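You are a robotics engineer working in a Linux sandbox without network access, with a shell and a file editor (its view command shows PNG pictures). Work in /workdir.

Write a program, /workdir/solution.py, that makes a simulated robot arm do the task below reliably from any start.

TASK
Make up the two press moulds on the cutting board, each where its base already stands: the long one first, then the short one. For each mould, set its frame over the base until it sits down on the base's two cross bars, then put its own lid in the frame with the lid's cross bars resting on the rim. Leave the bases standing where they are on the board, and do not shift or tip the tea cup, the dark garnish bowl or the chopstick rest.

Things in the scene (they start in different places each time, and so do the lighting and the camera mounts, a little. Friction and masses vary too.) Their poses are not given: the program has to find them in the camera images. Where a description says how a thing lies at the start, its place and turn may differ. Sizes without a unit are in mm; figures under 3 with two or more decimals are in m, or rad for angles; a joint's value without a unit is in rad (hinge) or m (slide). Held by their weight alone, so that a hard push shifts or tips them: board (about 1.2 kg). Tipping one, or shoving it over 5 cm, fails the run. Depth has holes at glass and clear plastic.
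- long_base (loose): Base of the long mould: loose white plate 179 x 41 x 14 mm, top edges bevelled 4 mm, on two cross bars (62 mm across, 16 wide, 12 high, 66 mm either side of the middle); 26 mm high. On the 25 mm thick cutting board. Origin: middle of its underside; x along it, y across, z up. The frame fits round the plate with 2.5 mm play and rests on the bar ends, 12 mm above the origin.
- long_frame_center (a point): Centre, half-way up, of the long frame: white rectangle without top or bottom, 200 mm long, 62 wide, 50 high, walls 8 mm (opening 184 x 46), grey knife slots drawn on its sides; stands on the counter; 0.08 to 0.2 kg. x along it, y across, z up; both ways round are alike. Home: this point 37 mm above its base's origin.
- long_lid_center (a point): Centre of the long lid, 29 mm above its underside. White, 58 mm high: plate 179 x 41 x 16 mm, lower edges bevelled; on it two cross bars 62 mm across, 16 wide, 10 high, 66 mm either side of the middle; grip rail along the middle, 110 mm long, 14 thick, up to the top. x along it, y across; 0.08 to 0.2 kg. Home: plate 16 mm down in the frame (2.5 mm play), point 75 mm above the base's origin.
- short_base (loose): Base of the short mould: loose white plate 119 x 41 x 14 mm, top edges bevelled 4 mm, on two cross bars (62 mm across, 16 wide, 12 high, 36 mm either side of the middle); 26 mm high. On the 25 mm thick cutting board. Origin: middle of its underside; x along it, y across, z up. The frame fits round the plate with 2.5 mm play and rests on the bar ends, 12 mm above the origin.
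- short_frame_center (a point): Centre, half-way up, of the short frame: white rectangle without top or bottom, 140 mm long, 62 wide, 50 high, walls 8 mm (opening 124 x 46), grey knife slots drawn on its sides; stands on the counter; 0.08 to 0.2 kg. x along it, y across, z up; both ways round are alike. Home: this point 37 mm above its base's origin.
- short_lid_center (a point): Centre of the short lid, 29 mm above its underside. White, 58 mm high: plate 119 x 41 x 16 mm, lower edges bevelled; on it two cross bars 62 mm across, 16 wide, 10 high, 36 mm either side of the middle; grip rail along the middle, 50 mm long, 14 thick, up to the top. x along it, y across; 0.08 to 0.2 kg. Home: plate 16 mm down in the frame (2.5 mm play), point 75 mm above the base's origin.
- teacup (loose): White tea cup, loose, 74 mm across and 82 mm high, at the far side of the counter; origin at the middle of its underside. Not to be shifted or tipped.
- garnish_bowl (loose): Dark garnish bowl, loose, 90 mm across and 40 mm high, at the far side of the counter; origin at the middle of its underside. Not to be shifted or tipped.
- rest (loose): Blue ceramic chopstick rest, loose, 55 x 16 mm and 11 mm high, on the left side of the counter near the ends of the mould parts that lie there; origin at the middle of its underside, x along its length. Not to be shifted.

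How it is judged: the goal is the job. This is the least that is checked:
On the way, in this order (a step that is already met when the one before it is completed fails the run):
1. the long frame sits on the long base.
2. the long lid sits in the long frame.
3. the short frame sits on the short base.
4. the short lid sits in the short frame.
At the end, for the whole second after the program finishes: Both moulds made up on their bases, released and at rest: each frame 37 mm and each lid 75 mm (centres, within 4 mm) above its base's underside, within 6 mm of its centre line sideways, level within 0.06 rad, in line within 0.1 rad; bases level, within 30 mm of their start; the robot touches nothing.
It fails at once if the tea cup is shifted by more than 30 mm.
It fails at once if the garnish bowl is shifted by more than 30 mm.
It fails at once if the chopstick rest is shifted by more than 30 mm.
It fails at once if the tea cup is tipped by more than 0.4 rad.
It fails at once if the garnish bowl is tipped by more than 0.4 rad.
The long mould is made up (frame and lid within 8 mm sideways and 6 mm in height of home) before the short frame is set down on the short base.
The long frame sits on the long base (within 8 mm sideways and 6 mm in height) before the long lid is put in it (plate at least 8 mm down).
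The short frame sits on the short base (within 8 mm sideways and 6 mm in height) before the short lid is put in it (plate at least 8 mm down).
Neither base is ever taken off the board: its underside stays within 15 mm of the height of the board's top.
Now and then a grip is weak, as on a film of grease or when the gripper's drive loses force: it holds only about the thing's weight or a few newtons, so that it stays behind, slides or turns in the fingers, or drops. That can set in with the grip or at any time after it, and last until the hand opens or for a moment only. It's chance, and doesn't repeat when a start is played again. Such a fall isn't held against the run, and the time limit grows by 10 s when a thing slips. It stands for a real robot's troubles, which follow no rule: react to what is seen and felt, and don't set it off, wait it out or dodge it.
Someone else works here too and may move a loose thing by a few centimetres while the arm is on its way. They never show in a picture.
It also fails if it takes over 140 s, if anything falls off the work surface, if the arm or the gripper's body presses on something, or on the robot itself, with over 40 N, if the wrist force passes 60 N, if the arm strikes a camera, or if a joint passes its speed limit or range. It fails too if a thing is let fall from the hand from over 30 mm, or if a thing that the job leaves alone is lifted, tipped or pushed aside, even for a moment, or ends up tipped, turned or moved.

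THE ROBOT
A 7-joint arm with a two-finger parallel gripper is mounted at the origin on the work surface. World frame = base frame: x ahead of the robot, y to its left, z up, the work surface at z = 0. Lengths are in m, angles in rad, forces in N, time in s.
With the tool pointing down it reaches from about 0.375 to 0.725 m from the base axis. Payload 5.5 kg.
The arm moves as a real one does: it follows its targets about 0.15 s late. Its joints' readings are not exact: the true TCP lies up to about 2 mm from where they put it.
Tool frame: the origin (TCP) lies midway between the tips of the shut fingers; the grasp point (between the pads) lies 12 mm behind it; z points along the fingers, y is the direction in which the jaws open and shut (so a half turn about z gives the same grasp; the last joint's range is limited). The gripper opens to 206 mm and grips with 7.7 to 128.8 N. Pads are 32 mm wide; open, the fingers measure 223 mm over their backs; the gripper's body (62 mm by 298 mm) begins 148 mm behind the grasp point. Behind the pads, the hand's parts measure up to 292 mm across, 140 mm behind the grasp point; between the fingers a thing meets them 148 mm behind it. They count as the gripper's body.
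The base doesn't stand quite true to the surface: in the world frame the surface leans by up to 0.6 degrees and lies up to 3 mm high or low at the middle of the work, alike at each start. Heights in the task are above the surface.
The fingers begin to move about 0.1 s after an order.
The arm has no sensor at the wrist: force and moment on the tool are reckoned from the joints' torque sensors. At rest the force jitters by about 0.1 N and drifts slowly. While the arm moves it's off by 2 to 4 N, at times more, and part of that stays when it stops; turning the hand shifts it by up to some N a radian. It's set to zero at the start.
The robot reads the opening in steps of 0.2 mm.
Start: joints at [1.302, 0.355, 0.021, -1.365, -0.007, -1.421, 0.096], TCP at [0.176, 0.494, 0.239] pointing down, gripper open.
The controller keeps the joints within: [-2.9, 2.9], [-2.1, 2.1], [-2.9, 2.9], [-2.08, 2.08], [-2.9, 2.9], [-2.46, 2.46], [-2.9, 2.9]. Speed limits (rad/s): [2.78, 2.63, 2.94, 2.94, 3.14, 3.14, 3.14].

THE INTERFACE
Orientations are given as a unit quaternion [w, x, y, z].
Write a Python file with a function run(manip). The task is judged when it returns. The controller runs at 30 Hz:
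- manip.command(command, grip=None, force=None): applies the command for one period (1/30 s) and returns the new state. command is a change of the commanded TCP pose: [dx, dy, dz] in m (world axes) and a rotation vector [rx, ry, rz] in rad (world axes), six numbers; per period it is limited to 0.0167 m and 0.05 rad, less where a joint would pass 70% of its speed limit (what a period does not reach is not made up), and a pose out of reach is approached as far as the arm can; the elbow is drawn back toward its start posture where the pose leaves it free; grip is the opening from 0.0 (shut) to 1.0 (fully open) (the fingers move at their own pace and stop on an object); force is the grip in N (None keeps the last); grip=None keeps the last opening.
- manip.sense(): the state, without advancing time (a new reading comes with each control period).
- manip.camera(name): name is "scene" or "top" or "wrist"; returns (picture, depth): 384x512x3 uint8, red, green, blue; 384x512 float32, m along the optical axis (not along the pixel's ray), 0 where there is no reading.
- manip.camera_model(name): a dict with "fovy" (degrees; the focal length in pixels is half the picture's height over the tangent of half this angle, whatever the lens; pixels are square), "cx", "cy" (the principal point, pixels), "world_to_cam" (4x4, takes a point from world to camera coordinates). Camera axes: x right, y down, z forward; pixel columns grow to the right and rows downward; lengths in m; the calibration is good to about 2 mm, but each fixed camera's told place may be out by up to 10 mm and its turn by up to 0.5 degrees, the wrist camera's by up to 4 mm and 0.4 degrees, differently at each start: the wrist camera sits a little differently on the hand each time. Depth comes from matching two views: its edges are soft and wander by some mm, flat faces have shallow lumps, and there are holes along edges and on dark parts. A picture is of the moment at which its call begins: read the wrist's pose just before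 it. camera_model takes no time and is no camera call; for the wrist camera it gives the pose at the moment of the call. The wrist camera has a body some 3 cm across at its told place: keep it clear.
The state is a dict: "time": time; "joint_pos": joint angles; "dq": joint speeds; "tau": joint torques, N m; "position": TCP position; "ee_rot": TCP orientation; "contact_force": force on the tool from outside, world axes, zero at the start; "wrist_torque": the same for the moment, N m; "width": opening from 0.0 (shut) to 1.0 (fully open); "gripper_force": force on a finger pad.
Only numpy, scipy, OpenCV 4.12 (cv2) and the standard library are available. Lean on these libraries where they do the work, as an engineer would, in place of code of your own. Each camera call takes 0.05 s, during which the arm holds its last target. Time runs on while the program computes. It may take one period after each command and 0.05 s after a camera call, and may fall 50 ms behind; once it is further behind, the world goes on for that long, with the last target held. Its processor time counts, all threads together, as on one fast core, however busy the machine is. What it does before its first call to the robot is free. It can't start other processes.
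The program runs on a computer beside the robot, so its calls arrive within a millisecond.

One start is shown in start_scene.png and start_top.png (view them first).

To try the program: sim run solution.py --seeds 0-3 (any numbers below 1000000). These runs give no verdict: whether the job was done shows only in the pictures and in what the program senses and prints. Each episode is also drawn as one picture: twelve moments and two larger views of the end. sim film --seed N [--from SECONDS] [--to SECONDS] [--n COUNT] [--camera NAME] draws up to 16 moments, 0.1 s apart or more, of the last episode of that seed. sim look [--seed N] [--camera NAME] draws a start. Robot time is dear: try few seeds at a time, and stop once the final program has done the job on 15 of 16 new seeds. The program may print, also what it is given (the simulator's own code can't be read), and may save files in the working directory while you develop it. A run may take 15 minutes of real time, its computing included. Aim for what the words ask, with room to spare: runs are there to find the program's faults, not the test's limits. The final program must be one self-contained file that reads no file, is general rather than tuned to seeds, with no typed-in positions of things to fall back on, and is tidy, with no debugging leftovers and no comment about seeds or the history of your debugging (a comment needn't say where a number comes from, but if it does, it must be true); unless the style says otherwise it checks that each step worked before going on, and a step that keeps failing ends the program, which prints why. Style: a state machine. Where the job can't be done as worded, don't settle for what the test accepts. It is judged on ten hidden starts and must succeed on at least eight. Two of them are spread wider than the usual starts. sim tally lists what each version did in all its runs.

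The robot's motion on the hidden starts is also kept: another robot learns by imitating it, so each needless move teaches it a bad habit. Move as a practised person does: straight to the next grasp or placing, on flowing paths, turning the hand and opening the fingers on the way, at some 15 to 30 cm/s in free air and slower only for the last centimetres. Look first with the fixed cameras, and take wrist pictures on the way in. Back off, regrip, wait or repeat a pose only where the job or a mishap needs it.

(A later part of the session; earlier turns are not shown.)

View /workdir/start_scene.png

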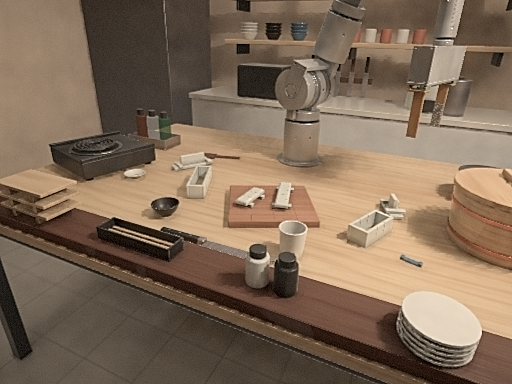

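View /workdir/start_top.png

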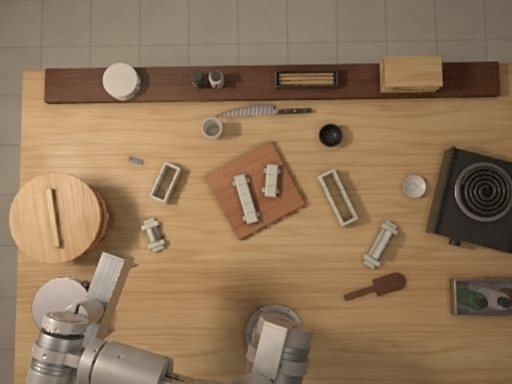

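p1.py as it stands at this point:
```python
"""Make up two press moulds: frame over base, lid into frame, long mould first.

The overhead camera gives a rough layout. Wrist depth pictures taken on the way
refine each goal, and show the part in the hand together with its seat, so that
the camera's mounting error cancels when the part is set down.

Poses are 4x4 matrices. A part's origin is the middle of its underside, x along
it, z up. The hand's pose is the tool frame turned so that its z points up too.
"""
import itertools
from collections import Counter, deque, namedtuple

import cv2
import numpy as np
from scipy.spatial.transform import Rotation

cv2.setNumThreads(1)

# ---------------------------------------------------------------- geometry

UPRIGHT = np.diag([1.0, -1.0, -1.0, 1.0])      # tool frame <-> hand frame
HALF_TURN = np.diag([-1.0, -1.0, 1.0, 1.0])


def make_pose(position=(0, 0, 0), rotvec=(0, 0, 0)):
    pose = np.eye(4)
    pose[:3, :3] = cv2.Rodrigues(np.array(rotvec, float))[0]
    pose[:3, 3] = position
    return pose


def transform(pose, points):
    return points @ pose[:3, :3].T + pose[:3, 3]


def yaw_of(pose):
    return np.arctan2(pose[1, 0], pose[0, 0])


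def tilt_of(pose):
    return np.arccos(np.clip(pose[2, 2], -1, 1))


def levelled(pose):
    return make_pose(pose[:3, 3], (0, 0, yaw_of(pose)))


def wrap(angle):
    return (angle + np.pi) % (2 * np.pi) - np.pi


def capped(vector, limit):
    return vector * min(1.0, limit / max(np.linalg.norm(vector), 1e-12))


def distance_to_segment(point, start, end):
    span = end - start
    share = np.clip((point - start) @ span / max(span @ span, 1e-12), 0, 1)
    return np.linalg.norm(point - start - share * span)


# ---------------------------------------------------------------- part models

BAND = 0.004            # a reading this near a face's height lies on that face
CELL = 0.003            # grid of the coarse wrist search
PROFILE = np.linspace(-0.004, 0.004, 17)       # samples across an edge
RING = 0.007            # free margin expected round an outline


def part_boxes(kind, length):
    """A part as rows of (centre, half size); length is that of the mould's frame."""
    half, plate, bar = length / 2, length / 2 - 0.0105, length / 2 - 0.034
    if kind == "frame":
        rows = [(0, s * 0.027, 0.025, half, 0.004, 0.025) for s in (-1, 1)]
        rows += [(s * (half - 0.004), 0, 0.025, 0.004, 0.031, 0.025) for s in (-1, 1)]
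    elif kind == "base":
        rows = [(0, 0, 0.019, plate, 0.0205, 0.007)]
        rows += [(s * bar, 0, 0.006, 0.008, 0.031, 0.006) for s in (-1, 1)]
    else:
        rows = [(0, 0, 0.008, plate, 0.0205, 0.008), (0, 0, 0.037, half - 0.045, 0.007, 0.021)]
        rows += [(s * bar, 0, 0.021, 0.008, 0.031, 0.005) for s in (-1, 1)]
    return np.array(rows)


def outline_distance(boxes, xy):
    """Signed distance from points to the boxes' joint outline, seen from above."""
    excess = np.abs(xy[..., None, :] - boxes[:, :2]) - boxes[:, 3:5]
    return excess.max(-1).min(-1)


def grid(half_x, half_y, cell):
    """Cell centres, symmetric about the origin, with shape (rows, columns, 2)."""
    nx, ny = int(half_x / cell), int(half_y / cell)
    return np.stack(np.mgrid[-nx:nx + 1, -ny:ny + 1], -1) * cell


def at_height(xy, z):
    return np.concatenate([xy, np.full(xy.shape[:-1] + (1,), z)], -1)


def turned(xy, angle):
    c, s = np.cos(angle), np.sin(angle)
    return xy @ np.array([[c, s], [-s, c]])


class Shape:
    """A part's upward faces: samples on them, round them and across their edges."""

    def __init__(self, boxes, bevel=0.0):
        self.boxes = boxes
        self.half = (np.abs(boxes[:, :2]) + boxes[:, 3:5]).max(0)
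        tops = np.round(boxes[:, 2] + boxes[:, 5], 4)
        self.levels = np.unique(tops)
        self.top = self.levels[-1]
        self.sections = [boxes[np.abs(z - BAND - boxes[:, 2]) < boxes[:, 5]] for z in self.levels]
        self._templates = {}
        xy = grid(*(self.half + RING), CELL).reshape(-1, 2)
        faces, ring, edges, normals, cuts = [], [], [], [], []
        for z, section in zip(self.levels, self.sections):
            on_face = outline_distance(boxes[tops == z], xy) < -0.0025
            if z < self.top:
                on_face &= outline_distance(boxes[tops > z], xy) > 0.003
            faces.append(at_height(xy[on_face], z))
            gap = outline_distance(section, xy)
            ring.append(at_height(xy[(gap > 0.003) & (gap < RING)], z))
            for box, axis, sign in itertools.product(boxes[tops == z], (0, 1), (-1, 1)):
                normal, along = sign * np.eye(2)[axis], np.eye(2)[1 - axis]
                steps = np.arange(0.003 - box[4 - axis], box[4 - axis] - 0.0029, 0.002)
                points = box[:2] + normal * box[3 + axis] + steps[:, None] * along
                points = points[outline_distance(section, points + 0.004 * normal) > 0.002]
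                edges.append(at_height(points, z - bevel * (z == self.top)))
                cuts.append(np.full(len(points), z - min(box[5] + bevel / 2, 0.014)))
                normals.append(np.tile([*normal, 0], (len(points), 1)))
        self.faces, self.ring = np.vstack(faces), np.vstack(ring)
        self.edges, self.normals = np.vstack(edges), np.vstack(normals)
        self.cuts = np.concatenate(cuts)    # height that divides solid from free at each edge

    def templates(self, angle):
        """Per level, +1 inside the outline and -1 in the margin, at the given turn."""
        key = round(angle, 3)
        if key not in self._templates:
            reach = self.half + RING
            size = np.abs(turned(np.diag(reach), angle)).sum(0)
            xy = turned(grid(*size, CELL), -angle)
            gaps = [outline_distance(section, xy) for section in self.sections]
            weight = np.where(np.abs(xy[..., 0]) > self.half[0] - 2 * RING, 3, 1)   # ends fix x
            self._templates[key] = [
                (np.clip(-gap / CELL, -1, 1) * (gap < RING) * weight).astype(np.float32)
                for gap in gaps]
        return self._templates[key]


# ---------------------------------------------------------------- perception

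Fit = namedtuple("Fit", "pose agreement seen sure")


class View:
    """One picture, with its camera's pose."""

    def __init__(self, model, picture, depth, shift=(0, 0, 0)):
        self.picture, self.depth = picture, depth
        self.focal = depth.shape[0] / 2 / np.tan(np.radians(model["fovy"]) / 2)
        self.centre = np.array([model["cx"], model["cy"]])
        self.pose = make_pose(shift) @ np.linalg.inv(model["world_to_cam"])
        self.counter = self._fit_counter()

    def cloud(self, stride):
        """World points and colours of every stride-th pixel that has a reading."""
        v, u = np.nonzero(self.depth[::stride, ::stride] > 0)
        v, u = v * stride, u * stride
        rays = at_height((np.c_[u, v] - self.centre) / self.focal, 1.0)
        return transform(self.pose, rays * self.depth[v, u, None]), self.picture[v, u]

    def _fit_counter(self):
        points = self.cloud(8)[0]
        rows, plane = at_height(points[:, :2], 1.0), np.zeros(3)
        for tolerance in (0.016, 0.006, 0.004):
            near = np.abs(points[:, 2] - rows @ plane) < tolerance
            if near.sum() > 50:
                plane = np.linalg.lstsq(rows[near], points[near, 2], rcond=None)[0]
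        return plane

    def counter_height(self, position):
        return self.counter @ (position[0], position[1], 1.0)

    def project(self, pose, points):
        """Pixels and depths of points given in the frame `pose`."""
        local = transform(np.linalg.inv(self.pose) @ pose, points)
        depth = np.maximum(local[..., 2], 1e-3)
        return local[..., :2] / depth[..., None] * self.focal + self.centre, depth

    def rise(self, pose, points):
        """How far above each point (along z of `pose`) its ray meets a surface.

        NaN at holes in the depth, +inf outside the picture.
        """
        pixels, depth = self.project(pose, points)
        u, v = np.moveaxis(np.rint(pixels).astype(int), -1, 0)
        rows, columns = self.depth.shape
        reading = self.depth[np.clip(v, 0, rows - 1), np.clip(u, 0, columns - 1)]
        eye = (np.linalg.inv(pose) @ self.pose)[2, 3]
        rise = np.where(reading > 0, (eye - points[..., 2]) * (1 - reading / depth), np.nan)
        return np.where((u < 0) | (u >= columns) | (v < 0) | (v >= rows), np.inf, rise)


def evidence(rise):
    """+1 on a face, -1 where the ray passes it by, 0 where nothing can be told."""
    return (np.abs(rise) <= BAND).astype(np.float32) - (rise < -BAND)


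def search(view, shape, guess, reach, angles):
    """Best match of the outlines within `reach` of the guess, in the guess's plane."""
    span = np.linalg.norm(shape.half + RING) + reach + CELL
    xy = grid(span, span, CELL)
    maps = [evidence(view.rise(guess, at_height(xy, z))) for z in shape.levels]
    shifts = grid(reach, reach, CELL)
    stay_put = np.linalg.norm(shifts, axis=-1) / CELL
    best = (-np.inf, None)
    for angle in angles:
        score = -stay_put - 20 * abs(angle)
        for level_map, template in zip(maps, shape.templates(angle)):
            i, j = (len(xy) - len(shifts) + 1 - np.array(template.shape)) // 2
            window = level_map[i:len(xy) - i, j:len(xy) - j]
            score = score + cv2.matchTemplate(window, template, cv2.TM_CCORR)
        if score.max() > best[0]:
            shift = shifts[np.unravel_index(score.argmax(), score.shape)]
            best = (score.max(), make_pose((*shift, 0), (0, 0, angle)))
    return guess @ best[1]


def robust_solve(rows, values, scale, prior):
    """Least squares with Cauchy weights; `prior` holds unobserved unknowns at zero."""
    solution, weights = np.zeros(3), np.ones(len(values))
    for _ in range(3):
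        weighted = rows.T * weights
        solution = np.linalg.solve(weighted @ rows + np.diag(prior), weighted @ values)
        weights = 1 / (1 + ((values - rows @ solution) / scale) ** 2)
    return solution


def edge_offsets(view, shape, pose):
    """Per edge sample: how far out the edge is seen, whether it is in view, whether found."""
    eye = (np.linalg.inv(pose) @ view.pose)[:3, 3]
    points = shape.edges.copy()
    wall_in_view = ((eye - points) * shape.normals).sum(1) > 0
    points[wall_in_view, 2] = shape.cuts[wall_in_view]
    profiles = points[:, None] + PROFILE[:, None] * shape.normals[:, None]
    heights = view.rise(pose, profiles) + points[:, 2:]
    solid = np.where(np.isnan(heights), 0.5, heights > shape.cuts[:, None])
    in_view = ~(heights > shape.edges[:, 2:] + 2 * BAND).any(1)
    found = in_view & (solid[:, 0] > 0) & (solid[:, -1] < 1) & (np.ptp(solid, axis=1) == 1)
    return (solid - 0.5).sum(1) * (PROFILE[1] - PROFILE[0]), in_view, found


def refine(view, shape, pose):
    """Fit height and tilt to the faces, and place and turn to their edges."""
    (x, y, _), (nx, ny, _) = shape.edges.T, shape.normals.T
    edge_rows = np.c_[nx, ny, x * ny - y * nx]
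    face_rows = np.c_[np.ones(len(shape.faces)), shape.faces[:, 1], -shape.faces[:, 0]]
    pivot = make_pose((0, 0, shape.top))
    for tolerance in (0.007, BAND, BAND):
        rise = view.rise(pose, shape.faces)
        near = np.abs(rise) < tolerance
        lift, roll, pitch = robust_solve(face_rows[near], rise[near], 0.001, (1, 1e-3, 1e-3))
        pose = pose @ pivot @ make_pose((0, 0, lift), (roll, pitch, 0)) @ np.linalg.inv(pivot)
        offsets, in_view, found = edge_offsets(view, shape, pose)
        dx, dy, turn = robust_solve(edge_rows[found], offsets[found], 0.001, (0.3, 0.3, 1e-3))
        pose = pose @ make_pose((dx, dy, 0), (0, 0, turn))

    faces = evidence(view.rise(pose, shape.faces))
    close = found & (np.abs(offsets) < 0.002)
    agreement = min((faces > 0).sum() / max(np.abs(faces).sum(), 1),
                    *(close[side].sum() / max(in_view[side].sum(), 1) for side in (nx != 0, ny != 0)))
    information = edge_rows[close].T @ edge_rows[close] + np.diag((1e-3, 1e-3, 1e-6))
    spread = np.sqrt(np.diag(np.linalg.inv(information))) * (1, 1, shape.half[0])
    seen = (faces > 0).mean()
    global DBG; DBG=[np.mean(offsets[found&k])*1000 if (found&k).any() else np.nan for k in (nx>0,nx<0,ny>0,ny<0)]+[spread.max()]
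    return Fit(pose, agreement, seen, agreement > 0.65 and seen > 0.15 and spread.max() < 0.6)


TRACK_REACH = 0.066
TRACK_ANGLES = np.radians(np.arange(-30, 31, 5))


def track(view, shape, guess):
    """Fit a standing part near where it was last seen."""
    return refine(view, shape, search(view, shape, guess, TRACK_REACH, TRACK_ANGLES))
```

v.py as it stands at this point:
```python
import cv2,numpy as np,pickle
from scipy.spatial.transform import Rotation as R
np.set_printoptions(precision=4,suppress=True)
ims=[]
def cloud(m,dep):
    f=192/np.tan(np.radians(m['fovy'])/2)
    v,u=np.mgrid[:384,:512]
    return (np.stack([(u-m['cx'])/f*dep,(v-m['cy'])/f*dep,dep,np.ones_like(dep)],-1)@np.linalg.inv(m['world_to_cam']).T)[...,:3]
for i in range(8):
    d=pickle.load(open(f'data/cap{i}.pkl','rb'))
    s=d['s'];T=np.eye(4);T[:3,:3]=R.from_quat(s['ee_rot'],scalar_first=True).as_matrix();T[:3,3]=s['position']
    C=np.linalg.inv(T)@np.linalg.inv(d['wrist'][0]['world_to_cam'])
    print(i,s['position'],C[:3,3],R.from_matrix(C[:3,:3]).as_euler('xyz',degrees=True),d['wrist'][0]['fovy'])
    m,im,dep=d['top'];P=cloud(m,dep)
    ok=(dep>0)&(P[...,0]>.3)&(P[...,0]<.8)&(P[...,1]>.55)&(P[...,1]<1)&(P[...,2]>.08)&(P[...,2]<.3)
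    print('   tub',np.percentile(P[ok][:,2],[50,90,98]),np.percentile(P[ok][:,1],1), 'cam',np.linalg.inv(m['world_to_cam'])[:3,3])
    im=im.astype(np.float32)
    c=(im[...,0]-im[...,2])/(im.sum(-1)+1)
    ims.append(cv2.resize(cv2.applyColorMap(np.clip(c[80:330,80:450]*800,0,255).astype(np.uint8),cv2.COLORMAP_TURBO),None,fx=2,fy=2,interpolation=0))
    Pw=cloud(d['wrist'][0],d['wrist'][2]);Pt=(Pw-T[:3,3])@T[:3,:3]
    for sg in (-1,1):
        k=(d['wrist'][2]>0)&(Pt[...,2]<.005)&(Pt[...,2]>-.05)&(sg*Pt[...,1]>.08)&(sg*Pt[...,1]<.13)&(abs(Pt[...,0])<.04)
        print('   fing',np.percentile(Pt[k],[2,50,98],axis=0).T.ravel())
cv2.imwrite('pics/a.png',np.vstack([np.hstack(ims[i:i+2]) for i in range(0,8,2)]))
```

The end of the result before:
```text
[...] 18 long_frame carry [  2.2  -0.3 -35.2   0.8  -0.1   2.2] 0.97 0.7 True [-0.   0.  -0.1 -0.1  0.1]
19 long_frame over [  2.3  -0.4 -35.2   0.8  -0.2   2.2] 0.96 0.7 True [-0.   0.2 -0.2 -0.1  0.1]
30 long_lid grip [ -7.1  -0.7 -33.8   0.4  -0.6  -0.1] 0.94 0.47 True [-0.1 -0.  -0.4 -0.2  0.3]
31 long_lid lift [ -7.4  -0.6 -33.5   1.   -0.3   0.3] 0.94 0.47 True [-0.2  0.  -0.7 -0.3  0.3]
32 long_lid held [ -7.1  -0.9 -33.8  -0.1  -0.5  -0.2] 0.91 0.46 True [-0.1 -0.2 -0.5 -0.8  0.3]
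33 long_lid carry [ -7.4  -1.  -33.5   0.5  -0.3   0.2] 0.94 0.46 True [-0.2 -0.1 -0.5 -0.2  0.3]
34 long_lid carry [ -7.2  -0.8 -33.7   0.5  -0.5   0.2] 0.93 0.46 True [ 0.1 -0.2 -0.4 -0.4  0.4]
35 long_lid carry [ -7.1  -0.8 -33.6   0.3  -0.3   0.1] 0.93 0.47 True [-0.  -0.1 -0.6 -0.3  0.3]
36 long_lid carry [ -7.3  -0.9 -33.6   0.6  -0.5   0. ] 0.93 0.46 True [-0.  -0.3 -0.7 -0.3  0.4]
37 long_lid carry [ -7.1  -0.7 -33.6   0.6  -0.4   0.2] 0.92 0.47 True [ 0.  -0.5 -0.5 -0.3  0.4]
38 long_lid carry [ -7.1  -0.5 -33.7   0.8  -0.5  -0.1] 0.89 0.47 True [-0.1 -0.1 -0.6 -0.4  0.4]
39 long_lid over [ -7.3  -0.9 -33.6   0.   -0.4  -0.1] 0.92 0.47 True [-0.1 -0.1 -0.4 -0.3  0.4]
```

```bash
cd /workdir; python3 - <<'E'
s=open('p1.py').read()
import re
s=re.sub(r"    global DBG.*\n","",s).replace("agreement > 0.65","agreement > 0.55")
s=s.replace('''def levelled(pose):
    return make_pose(pose[:3, 3], (0, 0, yaw_of(pose)))
''','''def levelled(pose, pivot):
    """The pose with a tilt that is mere noise taken out, about the height `pivot`."""
    if tilt_of(pose) > 0.04:
        return pose
    return make_pose(pose[:3, 3] + pivot * (pose[:3, 2] - (0, 0, 1)), (0, 0, yaw_of(pose)))
''')
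s=s[:s.index("def track(")]+'''def track(view, shape, guess, reach=TRACK_REACH, angles=TRACK_ANGLES):
    """Fit a part where it was last seen or, failing that, near there."""
    fit = refine(view, shape, guess)
    if fit.sure and fit.agreement > 0.75:
        return fit
    other = refine(view, shape, search(view, shape, guess, reach, angles))
    return max(fit, other, key=lambda f: (f.sure, f.agreement))


def track_held(view, shape, hand, guess):
    """Fit the part in the hand; it may have slid or swung about the line of the pads."""
    fit = refine(view, shape, hand @ guess)
    if fit.sure:
        return fit
    pads = make_pose((0, 0, 0.008))
    slips = [hand @ pads @ make_pose((0, 0, -drop), (0, swing, 0)) @ np.linalg.inv(pads) @ guess
             for drop in np.arange(0, 0.026, 0.005) for swing in np.arange(-0.6, 0.61, 0.06)]
    best = max(slips, key=lambda pose: evidence(view.rise(pose, shape.faces[::4])).sum())
    return track(view, shape, refine(view, shape, best).pose, 0.024, (0.0,))


def redness(colours):
    """Red minus blue as a share of brightness: high on wood, low on the white parts."""
    colours = colours.astype(np.float32)
    return (colours[..., 0] - colours[..., 2]) / (colours.sum(-1) + 1)


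def survey_layout(view, parts):
    """Rough poses of the parts, by matching their outlines to the overhead picture."""
    cell, plane = 0.004, 0.035
    xy = grid(0.42, 0.8, cell) + (0.48, 0)
    points = at_height(xy, plane)
    pixels = view.project(np.eye(4), points)[0].astype(np.float32)
    red = cv2.remap(redness(view.picture), pixels, None, cv2.INTER_LINEAR)
    height = plane + view.rise(np.eye(4), points) - at_height(xy, 1.0) @ view.counter
    white = np.clip((np.median(red) - red - 0.02) / 0.1, 0, 1).astype(np.float32)
    white[cv2.dilate(np.uint8(height > 0.12), np.ones((5, 5))) > 0] = 0

    def near(shape, xy_local):
        return (np.abs(xy_local) - shape.half).max(-1) < 0.014

    def best_match(shape, allowed):
        patch, best = grid(0.12, 0.12, cell), (0, None, None)
        for angle in np.radians(np.arange(0, 180, 6)):
            local = turned(patch, -angle)
            template = np.clip(0.5 - (outline_distance(shape.boxes, local) - 0.0015) / 0.008, 0, 1)
            template = (template - template[near(shape, local)].mean()) * near(shape, local)
            score = cv2.filter2D(white, -1, np.float32(template / (template ** 2).sum())) * allowed
            if score.max() > best[0]:
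                best = (score.max(), xy[np.unravel_index(score.argmax(), score.shape)], angle)
        return best

    # A base and a lid look alike from above; a base is the one with the board round it.
    raised = np.float32((height > BOARD / 2) & (white < 0.2))
    around = cv2.blur(raised, (25, 25)) / (cv2.blur(np.float32(white < 0.2), (25, 25)) + 1e-3)
    radius = np.linalg.norm(xy, axis=-1)
    in_reach = (radius > 0.3) & (radius < 0.8)
    poses = {}
    for part in parts:
        on_board = part.kind == "base"
        score, place, angle = best_match(part.shape, in_reach & ((around > 0.5) == on_board))
        if score > 0.55:
            poses[part] = make_pose((*place, BOARD * on_board), (0, 0, angle))
            white[near(part.shape, turned(xy - place, -angle))] = 0
    return poses


def camera_side_error(view, hand, width):
    """How far the wrist camera's told place is out along the jaws, judged by the open pads."""
    x, y, z = transform(np.linalg.inv(hand), view.cloud(1)[0]).T
    on_pad = (np.abs(x) < 0.008) & (z > 0.012) & (z < 0.045)
    sides = [y[on_pad & (np.abs(y - sign * width / 2) < 0.009)] for sign in (-1, 1)]
    if min(map(len, sides)) < 20:
        return 0.0
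    return (np.median(sides[0]) + np.median(sides[1])) / 2
'''
s=s.replace("BAND = 0.004 ","BOARD = 0.025           # thickness of the cutting board\nBAND = 0.004 ")
open('p1.py','w').write(s)
E
cat > p2.py <<'E'


# ---------------------------------------------------------------- motion

PERIOD = 1 / 30
FULL_OPENING = 0.206
GRIP_FORCE = 14.0       # light, so that a part that jams slides in the fingers
SPEED, CLIMB_SPEED, TURN_SPEED = 0.28, 0.22, 1.2
ACCELERATION, BRAKING, TURN_ACCELERATION = 0.8, 0.5, 4.0
INNER_RADIUS = 0.40     # routes bend round the arm's own base at this distance
FUNNEL = 3.0            # height kept above a goal per unit of sideways miss
LEVER = 0.1             # counts a turn as the miss it makes at the end of a part


def braking_speed(distance, braking=BRAKING):
    """The speed from which the hand comes softly to rest within `distance`."""
    soft = braking * 0.06
    return np.sqrt(2 * braking * max(distance, 0) + soft ** 2) - soft


def miss_between(pose, goal):
    """Sideways offset, rotation vector, and both together as one distance."""
    offset = goal[:2, 3] - pose[:2, 3]
    turn = Rotation.from_matrix(goal[:3, :3] @ pose[:3, :3].T).as_rotvec()
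    return offset, turn, np.linalg.norm(offset) + LEVER * np.linalg.norm(turn)


def heading(place, goal):
    """Unit direction to the goal: straight, or along the tangent to the inner circle."""
    offset, radius = goal - place, np.linalg.norm(place)
    direct = offset / max(np.linalg.norm(offset), 1e-9)
    inner = min(INNER_RADIUS, radius, np.linalg.norm(goal))
    if distance_to_segment(np.zeros(2), place, goal) > inner - 0.001:
        return direct
    side = np.sign(place[0] * goal[1] - place[1] * goal[0])
    return turned(-place / radius, -side * np.arcsin(inner / radius))


class Arm:
    """Drives the hand with smooth velocities, one control period at a time."""

    def __init__(self, manip):
        self.manip = manip
        self.state = manip.sense()
        self.target = self.hand
        self.velocity, self.spin = np.zeros(3), np.zeros(3)
        self.opening = self.width
        self.camera_shift = 0.0
        self.idle_periods = 0
        self.forces = deque([0.0], maxlen=8)

    @property
    def hand(self):
        rotation = Rotation.from_quat(self.state["ee_rot"], scalar_first=True)
        return make_pose(self.state["position"], rotation.as_rotvec()) @ UPRIGHT

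    @property
    def width(self):
        return self.state["width"] * FULL_OPENING

    @property
    def height(self):
        return self.target[2, 3]

    @property
    def push(self):
        """Upward force on the hand, over its level of a moment ago."""
        return self.forces[-1] - np.median(list(self.forces)[:5])

    def look(self, camera="wrist"):
        self.state = self.manip.sense()
        shift = self.hand[:3, 1] * self.camera_shift * (camera == "wrist")
        return View(self.manip.camera_model(camera), *self.manip.camera(camera), shift)

    def drive(self, velocity=(0, 0, 0), spin=(0, 0, 0)):
        change = velocity - self.velocity
        self.velocity[:2] += capped(change[:2], ACCELERATION * PERIOD)
        self.velocity[2:] += capped(change[2:], ACCELERATION * PERIOD)
        self.spin += capped(spin - self.spin, TURN_ACCELERATION * PERIOD)
        self._send(self.velocity * PERIOD, self.spin * PERIOD)

    def _send(self, shift, turn):
        self.target[:3, 3] += shift
        self.target[:3, :3] = make_pose(rotvec=turn)[:3, :3] @ self.target[:3, :3]
        self.state = self.manip.command([*shift, *turn], grip=self.opening / FULL_OPENING,
                                        force=GRIP_FORCE)
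        self.forces.append(self.state["contact_force"][2])
        # Motion that the controller cut short is not made up: start afresh from where the hand is.
        moving = np.linalg.norm(shift) + LEVER * np.linalg.norm(turn) > 5e-5
        self.idle_periods = 0 if moving else self.idle_periods + 1
        if self.idle_periods > 12 and np.abs(self.target - self.hand).max() > 0.003:
            self.target, self.idle_periods = self.hand, 0

    def stop_sinking(self):
        """Take back the part of a descent that the hand has not yet made."""
        self.velocity[:], self.spin[:] = 0, 0
        back = np.clip(self.hand[2, 3] - self.height, 0, 0.016)
        self._send(np.array([0, 0, back]), np.zeros(3))

    def steer(self, goal, height, sink=CLIMB_SPEED, freedom=1.0):
        """One period toward the goal's place and turn, which end together, and toward `height`."""
        offset, turn, _ = miss_between(self.target, goal)
        distance, angle = np.linalg.norm(offset), np.linalg.norm(turn)
        way = max(distance, angle * SPEED / TURN_SPEED, 1e-9)
        rate = freedom * min(SPEED, braking_speed(way)) / way
        climb = height - self.height
        vertical = np.sign(climb) * min(braking_speed(abs(climb)), CLIMB_SPEED if climb > 0 else sink)
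        sideways = heading(self.target[:2, 3], goal[:2, 3]) * distance * rate
        self.drive(np.array([*sideways, vertical]), turn * rate)


class Route:
    """Rise clear, cross at the cruising height, and come down a funnel onto the goal."""

    def __init__(self, arm, clear):
        self.arm, self.clear = arm, clear
        self.freedom = 0.0

    def step(self, goal, cruise, floor, sink=CLIMB_SPEED):
        arm = self.arm
        miss = miss_between(arm.target, goal)[2]
        self.freedom = max(self.freedom, np.clip((arm.height - self.clear) / 0.015, 0, 1))
        glide = max(cruise, min(arm.height, cruise + 0.3 * (miss - 0.04)))
        height = min(glide, floor + FUNNEL * max(miss - 0.002, 0))
        if self.freedom < 1:
            height = max(height, self.clear + 0.02)
        arm.steer(goal, height, sink, self.freedom)


# ---------------------------------------------------------------- the job

MOULDS = (("long", 0.200), ("short", 0.140))
TIP_HEIGHT = {"frame": 0.028, "lid": 0.032}     # fingertips above a held part's underside
GRIP_WIDTH = {"frame": 0.062, "lid": 0.014}
APPROACH_ROOM = {"frame": 0.020, "lid": 0.030}  # jaws' opening beyond the part
RELEASE_ROOM = {"frame": 0.008, "lid": 0.016}
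REST_HEIGHT = {"frame": 0.012, "lid": 0.034}    # underside above its seat's underside
CRUISE_EMPTY = 0.16     # fingertips above the counter: clears a made-up mould
CRUISE_LOADED = 0.105   # a carried part's underside: clears the tea cup
HEADROOM = 0.022
WRIST_RANGE = 2.45      # hand's turn from the arm's plane that keeps the last joint in range
TOUCH_FORCE = 4.0
MAX_TRIES = 4
STATE_TIMEOUT = 12.0


class Abort(Exception):
    """The job cannot go on."""


class Part:
    def __init__(self, size, kind, length):
        self.name, self.kind = f"{size} {kind}", kind
        self.shape = Shape(part_boxes(kind, length), bevel=0.004 * (kind == "base"))
        self.pose = None
        self.counter = 0.0      # height of the counter under the part when it was last seen
        for angle in TRACK_ANGLES:
            self.shape.templates(angle)

    def axis(self):
        """Ends of the part's centre line, seen from above."""
        reach = self.shape.half[0] - self.shape.half[1]
        return transform(self.pose, np.array([[-reach, 0, 0], [reach, 0, 0]]))[:, :2]

    def top(self):
        return self.pose[2, 3] + self.shape.top + self.shape.half[0] * np.sin(tilt_of(self.pose))


class Job:
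    """The state machine. Each state is a method that returns the next state."""

    def __init__(self):
        self.parts, self.steps = [], deque()
        for size, length in MOULDS:
            base, frame, lid = (Part(size, kind, length) for kind in ("base", "frame", "lid"))
            self.parts += [base, frame, lid]
            self.steps += [(frame, base), (lid, frame)]
        self.arm = None
        self.in_hand = None     # pose of the held part in the hand's frame
        self.clear = -1.0       # height to rise to before the hand moves sideways
        self.failures = Counter()

    def run(self, manip):
        self.arm = Arm(manip)
        state = self.survey
        while state:
            state = state()

    # -- helpers

    @property
    def part(self):
        return self.steps[0][0]

    @property
    def seat(self):
        return self.steps[0][1]

    def periods(self, doing):
        """Loop guard: one turn per control period, for a limited time."""
        deadline = self.arm.state["time"] + STATE_TIMEOUT
        while self.arm.state["time"] < deadline:
            yield
        raise Abort(f"timed out while {doing}")

    def mishap(self, what):
        """Note a failed step; give up on one that keeps failing."""
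        message = f"{self.part.name}: {what}"
        print(f"{self.arm.state['time']:.1f} s, {message}")
        self.failures[message] += 1
        if self.failures[message] > MAX_TRIES:
            raise Abort(f"{message}, again and again")

    def observe(self, view, part):
        """Update a standing part's pose from a wrist picture; say whether it was found."""
        counter = view.counter_height(part.pose[:3, 3])
        fit = track(view, part.shape, make_pose((0, 0, counter - part.counter)) @ part.pose)
        twins = [p for p in self.parts if p.kind == part.kind and p is not part]
        if not fit.sure or any(distance_to_segment(fit.pose[:2, 3], *p.axis()) < 0.03 for p in twins):
            return False
        part.pose = levelled(fit.pose, part.shape.top)
        part.counter = view.counter_height(part.pose[:3, 3])
        return True

    def observe_held(self, view):
        hand = self.arm.hand
        fit = track_held(view, self.part.shape, hand, self.in_hand)
        if fit.sure:
            self.in_hand = levelled(np.linalg.inv(hand) @ fit.pose, 0.0)
        return fit.sure

    def choose_way_round(self, stops):
        """Of the two ways round at the next stop, take the one with least turning from here on."""
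        def options(pose):
            bearing = np.arctan2(pose[1, 3], pose[0, 3])
            return [(bearing, wrap(yaw_of(pose) + flip - bearing)) for flip in (0, np.pi)]

        def cost(flips):
            chosen = np.array([options(stop.pose)[flip] for stop, flip in zip(stops, flips)])
            turns = np.abs(np.diff([sum(options(self.arm.target)[0]), *chosen.sum(1)]))
            return (turns ** 2).sum() + 100 * ((turns > 2.9) | (np.abs(chosen[:, 1]) > WRIST_RANGE)).sum()

        if min(itertools.product((0, 1), repeat=len(stops)), key=cost)[0]:
            stops[0].pose = stops[0].pose @ HALF_TURN

    def stops_ahead(self):
        return [part for step in self.steps for part in step][:5]

    def home(self):
        """Where the current part belongs."""
        return self.seat.pose @ make_pose((0, 0, REST_HEIGHT[self.part.kind]))

    def carrying_height(self):
        """Height for the part's underside that clears all that stands along its way."""
        start, end = self.part.pose, self.seat.pose
        turn, reach = wrap(yaw_of(end) - yaw_of(start)), self.part.shape.half[0] - 0.02
        swept = [start[:2, 3] + share * (end[:2, 3] - start[:2, 3])
                 + turned(np.array([x, 0]), yaw_of(start) + share * turn)
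                 for share in np.linspace(0, 1, 15) for x in (-reach, 0, reach)]
        tops = [p.top() for p in self.parts if p is not self.part
                and min(distance_to_segment(xy, *p.axis()) for xy in swept) < 0.075]
        return max(self.seat.counter + CRUISE_LOADED, max(tops) + HEADROOM)

    def holding(self):
        return self.arm.width > GRIP_WIDTH[self.part.kind] - 0.004

    def rise_to(self, height):
        for _ in self.periods("rising"):
            if self.arm.height > height - 0.002:
                return
            self.arm.steer(self.arm.target, height)

    # -- states

    def survey(self):
        """Find the parts with the overhead camera, and check the wrist camera against the pads."""
        arm = self.arm
        arm.camera_shift = -camera_side_error(arm.look(), arm.hand, arm.width)
        for _ in range(MAX_TRIES):
            poses = survey_layout(arm.look("top"), self.parts)
            missing = [part.name for part in self.parts if part not in poses]
            if not missing:
                for part, pose in poses.items():
                    part.pose = pose
                return self.approach
        raise Abort("the overhead camera does not show the " + ", ".join(missing))

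    def approach(self):
        """Bring the open fingers round the part, correcting by wrist pictures on the way in."""
        arm, part = self.arm, self.part
        self.choose_way_round(self.stops_ahead())
        route = Route(arm, self.clear)
        looks, found = deque((0.25, 0.13, 0.05)), False
        for _ in self.periods(f"reaching for the {part.name}"):
            grasp = part.pose @ make_pose((0, 0, TIP_HEIGHT[part.kind]))
            above = arm.height - grasp[2, 3]
            goal = grasp @ make_pose((0, 0, np.clip(above, 0, 0.06)))
            miss = miss_between(arm.target, goal)[2]
            over_top = grasp[2, 3] + part.shape.top - TIP_HEIGHT[part.kind]
            way = miss + max(arm.height - over_top, 0)
            if looks and way < looks[0] and route.freedom == 1:
                while looks and way < looks[0]:
                    looks.popleft()
                seen = self.observe(arm.look(), part)
                found = seen or (found and not looks and False)
                if not looks and not found:
                    self.mishap("not where it was")
                    return self.find
                continue
            if route.freedom == 1:
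                arm.opening = GRIP_WIDTH[part.kind] + APPROACH_ROOM[part.kind]
            if above < 0.002 and miss < 0.002:
                return self.grasp
            if arm.hand[2, 3] < over_top + 0.01 and arm.push > 2 * TOUCH_FORCE:
                arm.stop_sinking()
                self.mishap("the fingers ran into something")
                return self.find
            floor = grasp[2, 3] if miss < 0.004 and not looks else over_top + 0.015
            route.step(goal, part.counter + CRUISE_EMPTY, floor,
                       sink=0.07 + braking_speed(arm.height - over_top - 0.015))

    def grasp(self):
        """Close gently, and check that the pads hold the part."""
        arm, part = self.arm, self.part
        goal = part.pose @ make_pose((0, 0, TIP_HEIGHT[part.kind]))
        widths = deque(maxlen=3)
        for _ in self.periods(f"gripping the {part.name}"):
            slack = arm.opening - GRIP_WIDTH[part.kind]
            arm.opening = arm.opening - np.clip(0.25 * slack, 0.0018, 0.005) if slack > -0.004 else 0.0
            arm.steer(goal, goal[2, 3])
            widths.append(arm.width)
            if not self.holding() or (arm.opening == 0 and np.ptp(widths) < 0.0003):
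                break
        if abs(arm.width - GRIP_WIDTH[part.kind]) > 0.004:
            self.mishap("the grip missed")
            return self.let_go
        self.in_hand = np.linalg.inv(arm.hand) @ part.pose
        return self.carry

    def carry(self):
        """Take the part over its seat, watching both, and bring it down to the seat's top."""
        arm, part, seat = self.arm, self.part, self.seat
        self.choose_way_round(self.stops_ahead()[1:])
        cruise = self.carrying_height()
        route = Route(arm, arm.height + max(cruise - part.pose[2, 3] - 0.06, 0.01))
        looks = deque((1.0, 0.14, 0.04, 0.003))
        seat_found = held_found = False
        for _ in self.periods(f"carrying the {part.name}"):
            if not self.holding():
                self.mishap("it slipped from the fingers")
                return self.let_go
            goal = self.home() @ np.linalg.inv(self.in_hand)
            entry = goal[2, 3] + seat.shape.top - REST_HEIGHT[part.kind]
            miss = miss_between(arm.target, goal)[2]
            if looks and miss < looks[0] and route.freedom == 1 and (len(looks) < 4 or arm.velocity[2] < 0.15):
                while looks and miss < looks[0]:
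                    looks.popleft()
                view = arm.look()
                held_found = self.observe_held(view)
                if miss < 0.2:
                    seat_found = self.observe(view, seat) or seat_found
                if not looks and not (seat_found and held_found):
                    self.mishap("no clear view of it and its seat")
                    looks.append(0.003)
                continue
            lined_up = not looks and miss_between(arm.hand, goal)[2] < 0.003
            if lined_up and arm.height < entry + 0.006:
                return self.set_down
            hang = -self.in_hand[2, 3] + part.shape.half[0] * np.sin(tilt_of(self.in_hand))
            route.step(goal, cruise + hang, goal[2, 3] if lined_up else entry + 0.004,
                       sink=0.04 + braking_speed(arm.height - entry - 0.008))

    def set_down(self):
        """Lower the part into its seat until it is felt to sit."""
        arm = self.arm
        goal = self.home() @ np.linalg.inv(self.in_hand)
        for _ in self.periods(f"setting down the {self.part.name}"):
            short = arm.hand[2, 3] - goal[2, 3]
            if not self.holding():
                return self.release
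            if arm.push > TOUCH_FORCE:
                arm.stop_sinking()
                if short < 0.005:
                    return self.release
                self.mishap("it caught on its seat")
                self.part.pose = arm.hand @ self.in_hand
                return self.carry
            if short < -0.003:
                return self.release
            arm.steer(goal, goal[2, 3] - 0.005,
                      sink=np.clip(braking_speed(arm.height - goal[2, 3] - 0.001, 0.2), 0.012, 0.04))

    def release(self):
        """Open, and check on the way up that the part sits at home."""
        arm, part = self.arm, self.part
        arm.velocity[:] = 0
        arm.opening = GRIP_WIDTH[part.kind] + RELEASE_ROOM[part.kind]
        for _ in self.periods("opening the fingers"):
            arm.drive()
            if arm.width > GRIP_WIDTH[part.kind] + 0.003:
                break
        home = self.home()
        part.pose, part.counter = home, self.seat.counter
        self.clear = part.top() + 0.003
        for _ in self.periods("rising"):
            if arm.height > self.clear - 0.008:
                break
            arm.steer(arm.target, self.clear + 0.05)
        seen = self.observe(arm.look(), part)
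        error = (np.linalg.inv(home) @ part.pose)[:3, 3]
        if not seen or abs(error[2]) > 0.003 or np.abs(error[:2]).max() > 0.006 or tilt_of(part.pose) > 0.04:
            self.mishap("it does not sit at home")
            return self.approach if seen else self.find
        self.steps.popleft()
        return self.approach if self.steps else self.finish

    def let_go(self):
        raise Abort("let_go")

    def find(self):
        raise Abort("find")

    def finish(self):
        self.rise_to(self.clear + 0.04)
        for _ in range(4):
            self.arm.drive()
        print("both moulds are made up")


def run(manip):
    try:
        Job().run(manip)
    except Abort as reason:
        print(f"stopped: {reason}")
E
cat > devtail.py <<'E'


# ---- development wrapper (not part of the solution)
import pickle as _pk, os as _os, time as _time, traceback as _tb
_run=run
def _show(T): return np.r_[T[:3,3]*1000,np.degrees(Rotation.from_matrix(T[:3,:3]).as_euler('xyz'))].round(1).tolist()
class _M:
    def __init__(s,m): s.m=m;s.log=[];s.pics=[];s.ev=[];s.tag='';s.last=None;s.hook=None
    def sense(s): s.last=s.m.sense();return s.last
    def command(s,c,grip=None,force=None):
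        if s.hook: c,grip,force=s.hook(s,c,grip,force)
        s.last=s.m.command(c,grip=grip,force=force);s.log.append((s.tag,np.array(c),grip,s.last));return s.last
    def camera_model(s,n): s.mod=s.m.camera_model(n);return s.mod
    def camera(s,n):
        r=s.m.camera(n);s.pics.append((n,s.tag,s.last,s.mod)+tuple(r));return r
_HOOK=None
def run(m):
    w=_M(m);w.hook=_HOOK
    g=globals()
    def wrapf(name):
        f=g[name]
        def h(view,shape,*a,**k):
            r=f(view,shape,*a,**k)
            if name=='track' and len(a)>1: return r
            P=r.pose if name!='track_held' else np.linalg.inv(a[0])@r.pose
            w.ev.append(f"{w.last['time']:.2f} pic{len(w.pics)-1} {w.tag} {name} {shape.half[0]:.3f}/{shape.top:.3f} {_show(P)} ag {r.agreement:.2f} seen {r.seen:.2f} {r.sure} hand {(w.last['position']*1000).round(0)}")
            return r
        g[name]=h
    wrapf('track');wrapf('track_held')
    for n,f in list(vars(Job).items()):
        if n in ('survey','approach','grasp','carry','set_down','release','let_go','find','finish','find_seat','put_back','right','stand_up','back_off','inspect'):
            def mk(n,f):
                def h(self):
                    w.tag=n;w.job=self;w.ev.append(f"{self.arm.state['time']:.2f} == {n} {self.part.name if self.steps else ''} z {self.arm.state['position'][2]*1000:.1f} w {self.arm.width*1000:.1f} f {self.arm.state['gripper_force']:.1f}");return f(self)
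                return h
            setattr(Job,n,mk(n,f))
    try: _run(w)
    except Exception: print(_tb.format_exc())
    finally:
        n=len(_os.listdir('logs'));print('log',n)
        _pk.dump((w.log,w.pics,w.ev),open(f'logs/{n}.pkl','wb'))
E
cat > mk.sh <<'E'
cat p1.py p2.py > solution.py; cat solution.py devtail.py > dev.py
E
cat > t2.py <<'E'
from solution import *
import pickle,time
np.set_printoptions(precision=3,suppress=True,linewidth=200)
j=Job()
for i in range(8):
    d=pickle.load(open(f'data/cap{i}.pkl','rb'));t=time.time();o=survey_layout(View(*d['top']),j.parts);t=time.time()-t
    s=d['s'];H=make_pose(s['position'],Rotation.from_quat(s['ee_rot'],scalar_first=True).as_rotvec())@UPRIGHT
    print(i,round(t,2),round(camera_side_error(View(*d['wrist']),H,.206)*1000,1),[np.r_[v[:2,3],yaw_of(v)] for k,v in o.items()])
E
mkdir -p logs; sh mk.sh; OMP_NUM_THREADS=1 python3 t2.py
```

```text
0 1.28 -1.1 [array([0.452, 0.   , 0.   ]), array([ 0.36 , -0.272,  1.885]), array([0.556, 0.432, 0.314]), array([0.508, 0.136, 3.037]), array([0.392, 0.288, 0.   ]), array([ 0.572, -0.316,  2.932])]
1 1.24 -1.2 [array([ 0.444, -0.072,  0.314]), array([0.524, 0.344, 1.78 ]), array([ 0.52 , -0.356,  0.524]), array([0.476, 0.052, 0.733]), array([0.336, 0.288, 1.676]), array([ 0.352, -0.392,  1.99 ])]
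2 1.38 -0.3 [array([ 0.512, -0.028,  2.932]), array([0.424, 0.26 , 1.152]), array([ 0.528, -0.412,  0.314]), array([0.652, 0.024, 1.99 ]), array([0.572, 0.4  , 2.618]), array([ 0.396, -0.276,  1.571])]
3 1.44 2.3 [array([ 0.472, -0.028,  0.   ]), array([0.368, 0.38 , 0.314]), array([ 0.624, -0.228,  0.105]), array([0.488, 0.072, 0.419]), array([ 0.472, -0.408,  0.942]), array([0.668, 0.248, 0.209])]
4 1.56 -0.5 [array([0.592, 0.   , 0.105]), array([ 0.64 , -0.32 ,  1.361]), array([ 0.388, -0.336,  0.733]), array([0.584, 0.124, 1.885]), array([0.552, 0.404, 2.304]), array([0.408, 0.236, 2.513])]
5 1.78 -1.4 [array([0.572, 0.096, 2.932]), array([ 0.332, -0.252,  2.513]), array([0.616, 0.272, 0.   ]), array([ 0.564, -0.016,  2.723]), array([ 0.66 , -0.228,  1.152]), array([0.404, 0.356, 2.199])]
6 1.34 -1.6 [array([ 0.588, -0.008,  2.827]), array([0.468, 0.276, 0.942]), array([ 0.536, -0.452,  2.932]), array([ 0.56 , -0.092,  0.   ]), array([0.6  , 0.236, 1.257]), array([ 0.54 , -0.228,  0.209])]
7 1.32 0.5 [array([ 0.58 , -0.12 ,  2.723]), array([ 0.376, -0.284,  1.78 ]), array([0.344, 0.364, 2.199]), array([0.584, 0.008, 2.723]), array([0.536, 0.448, 0.942]), array([ 0.496, -0.4  ,  1.571])]
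```

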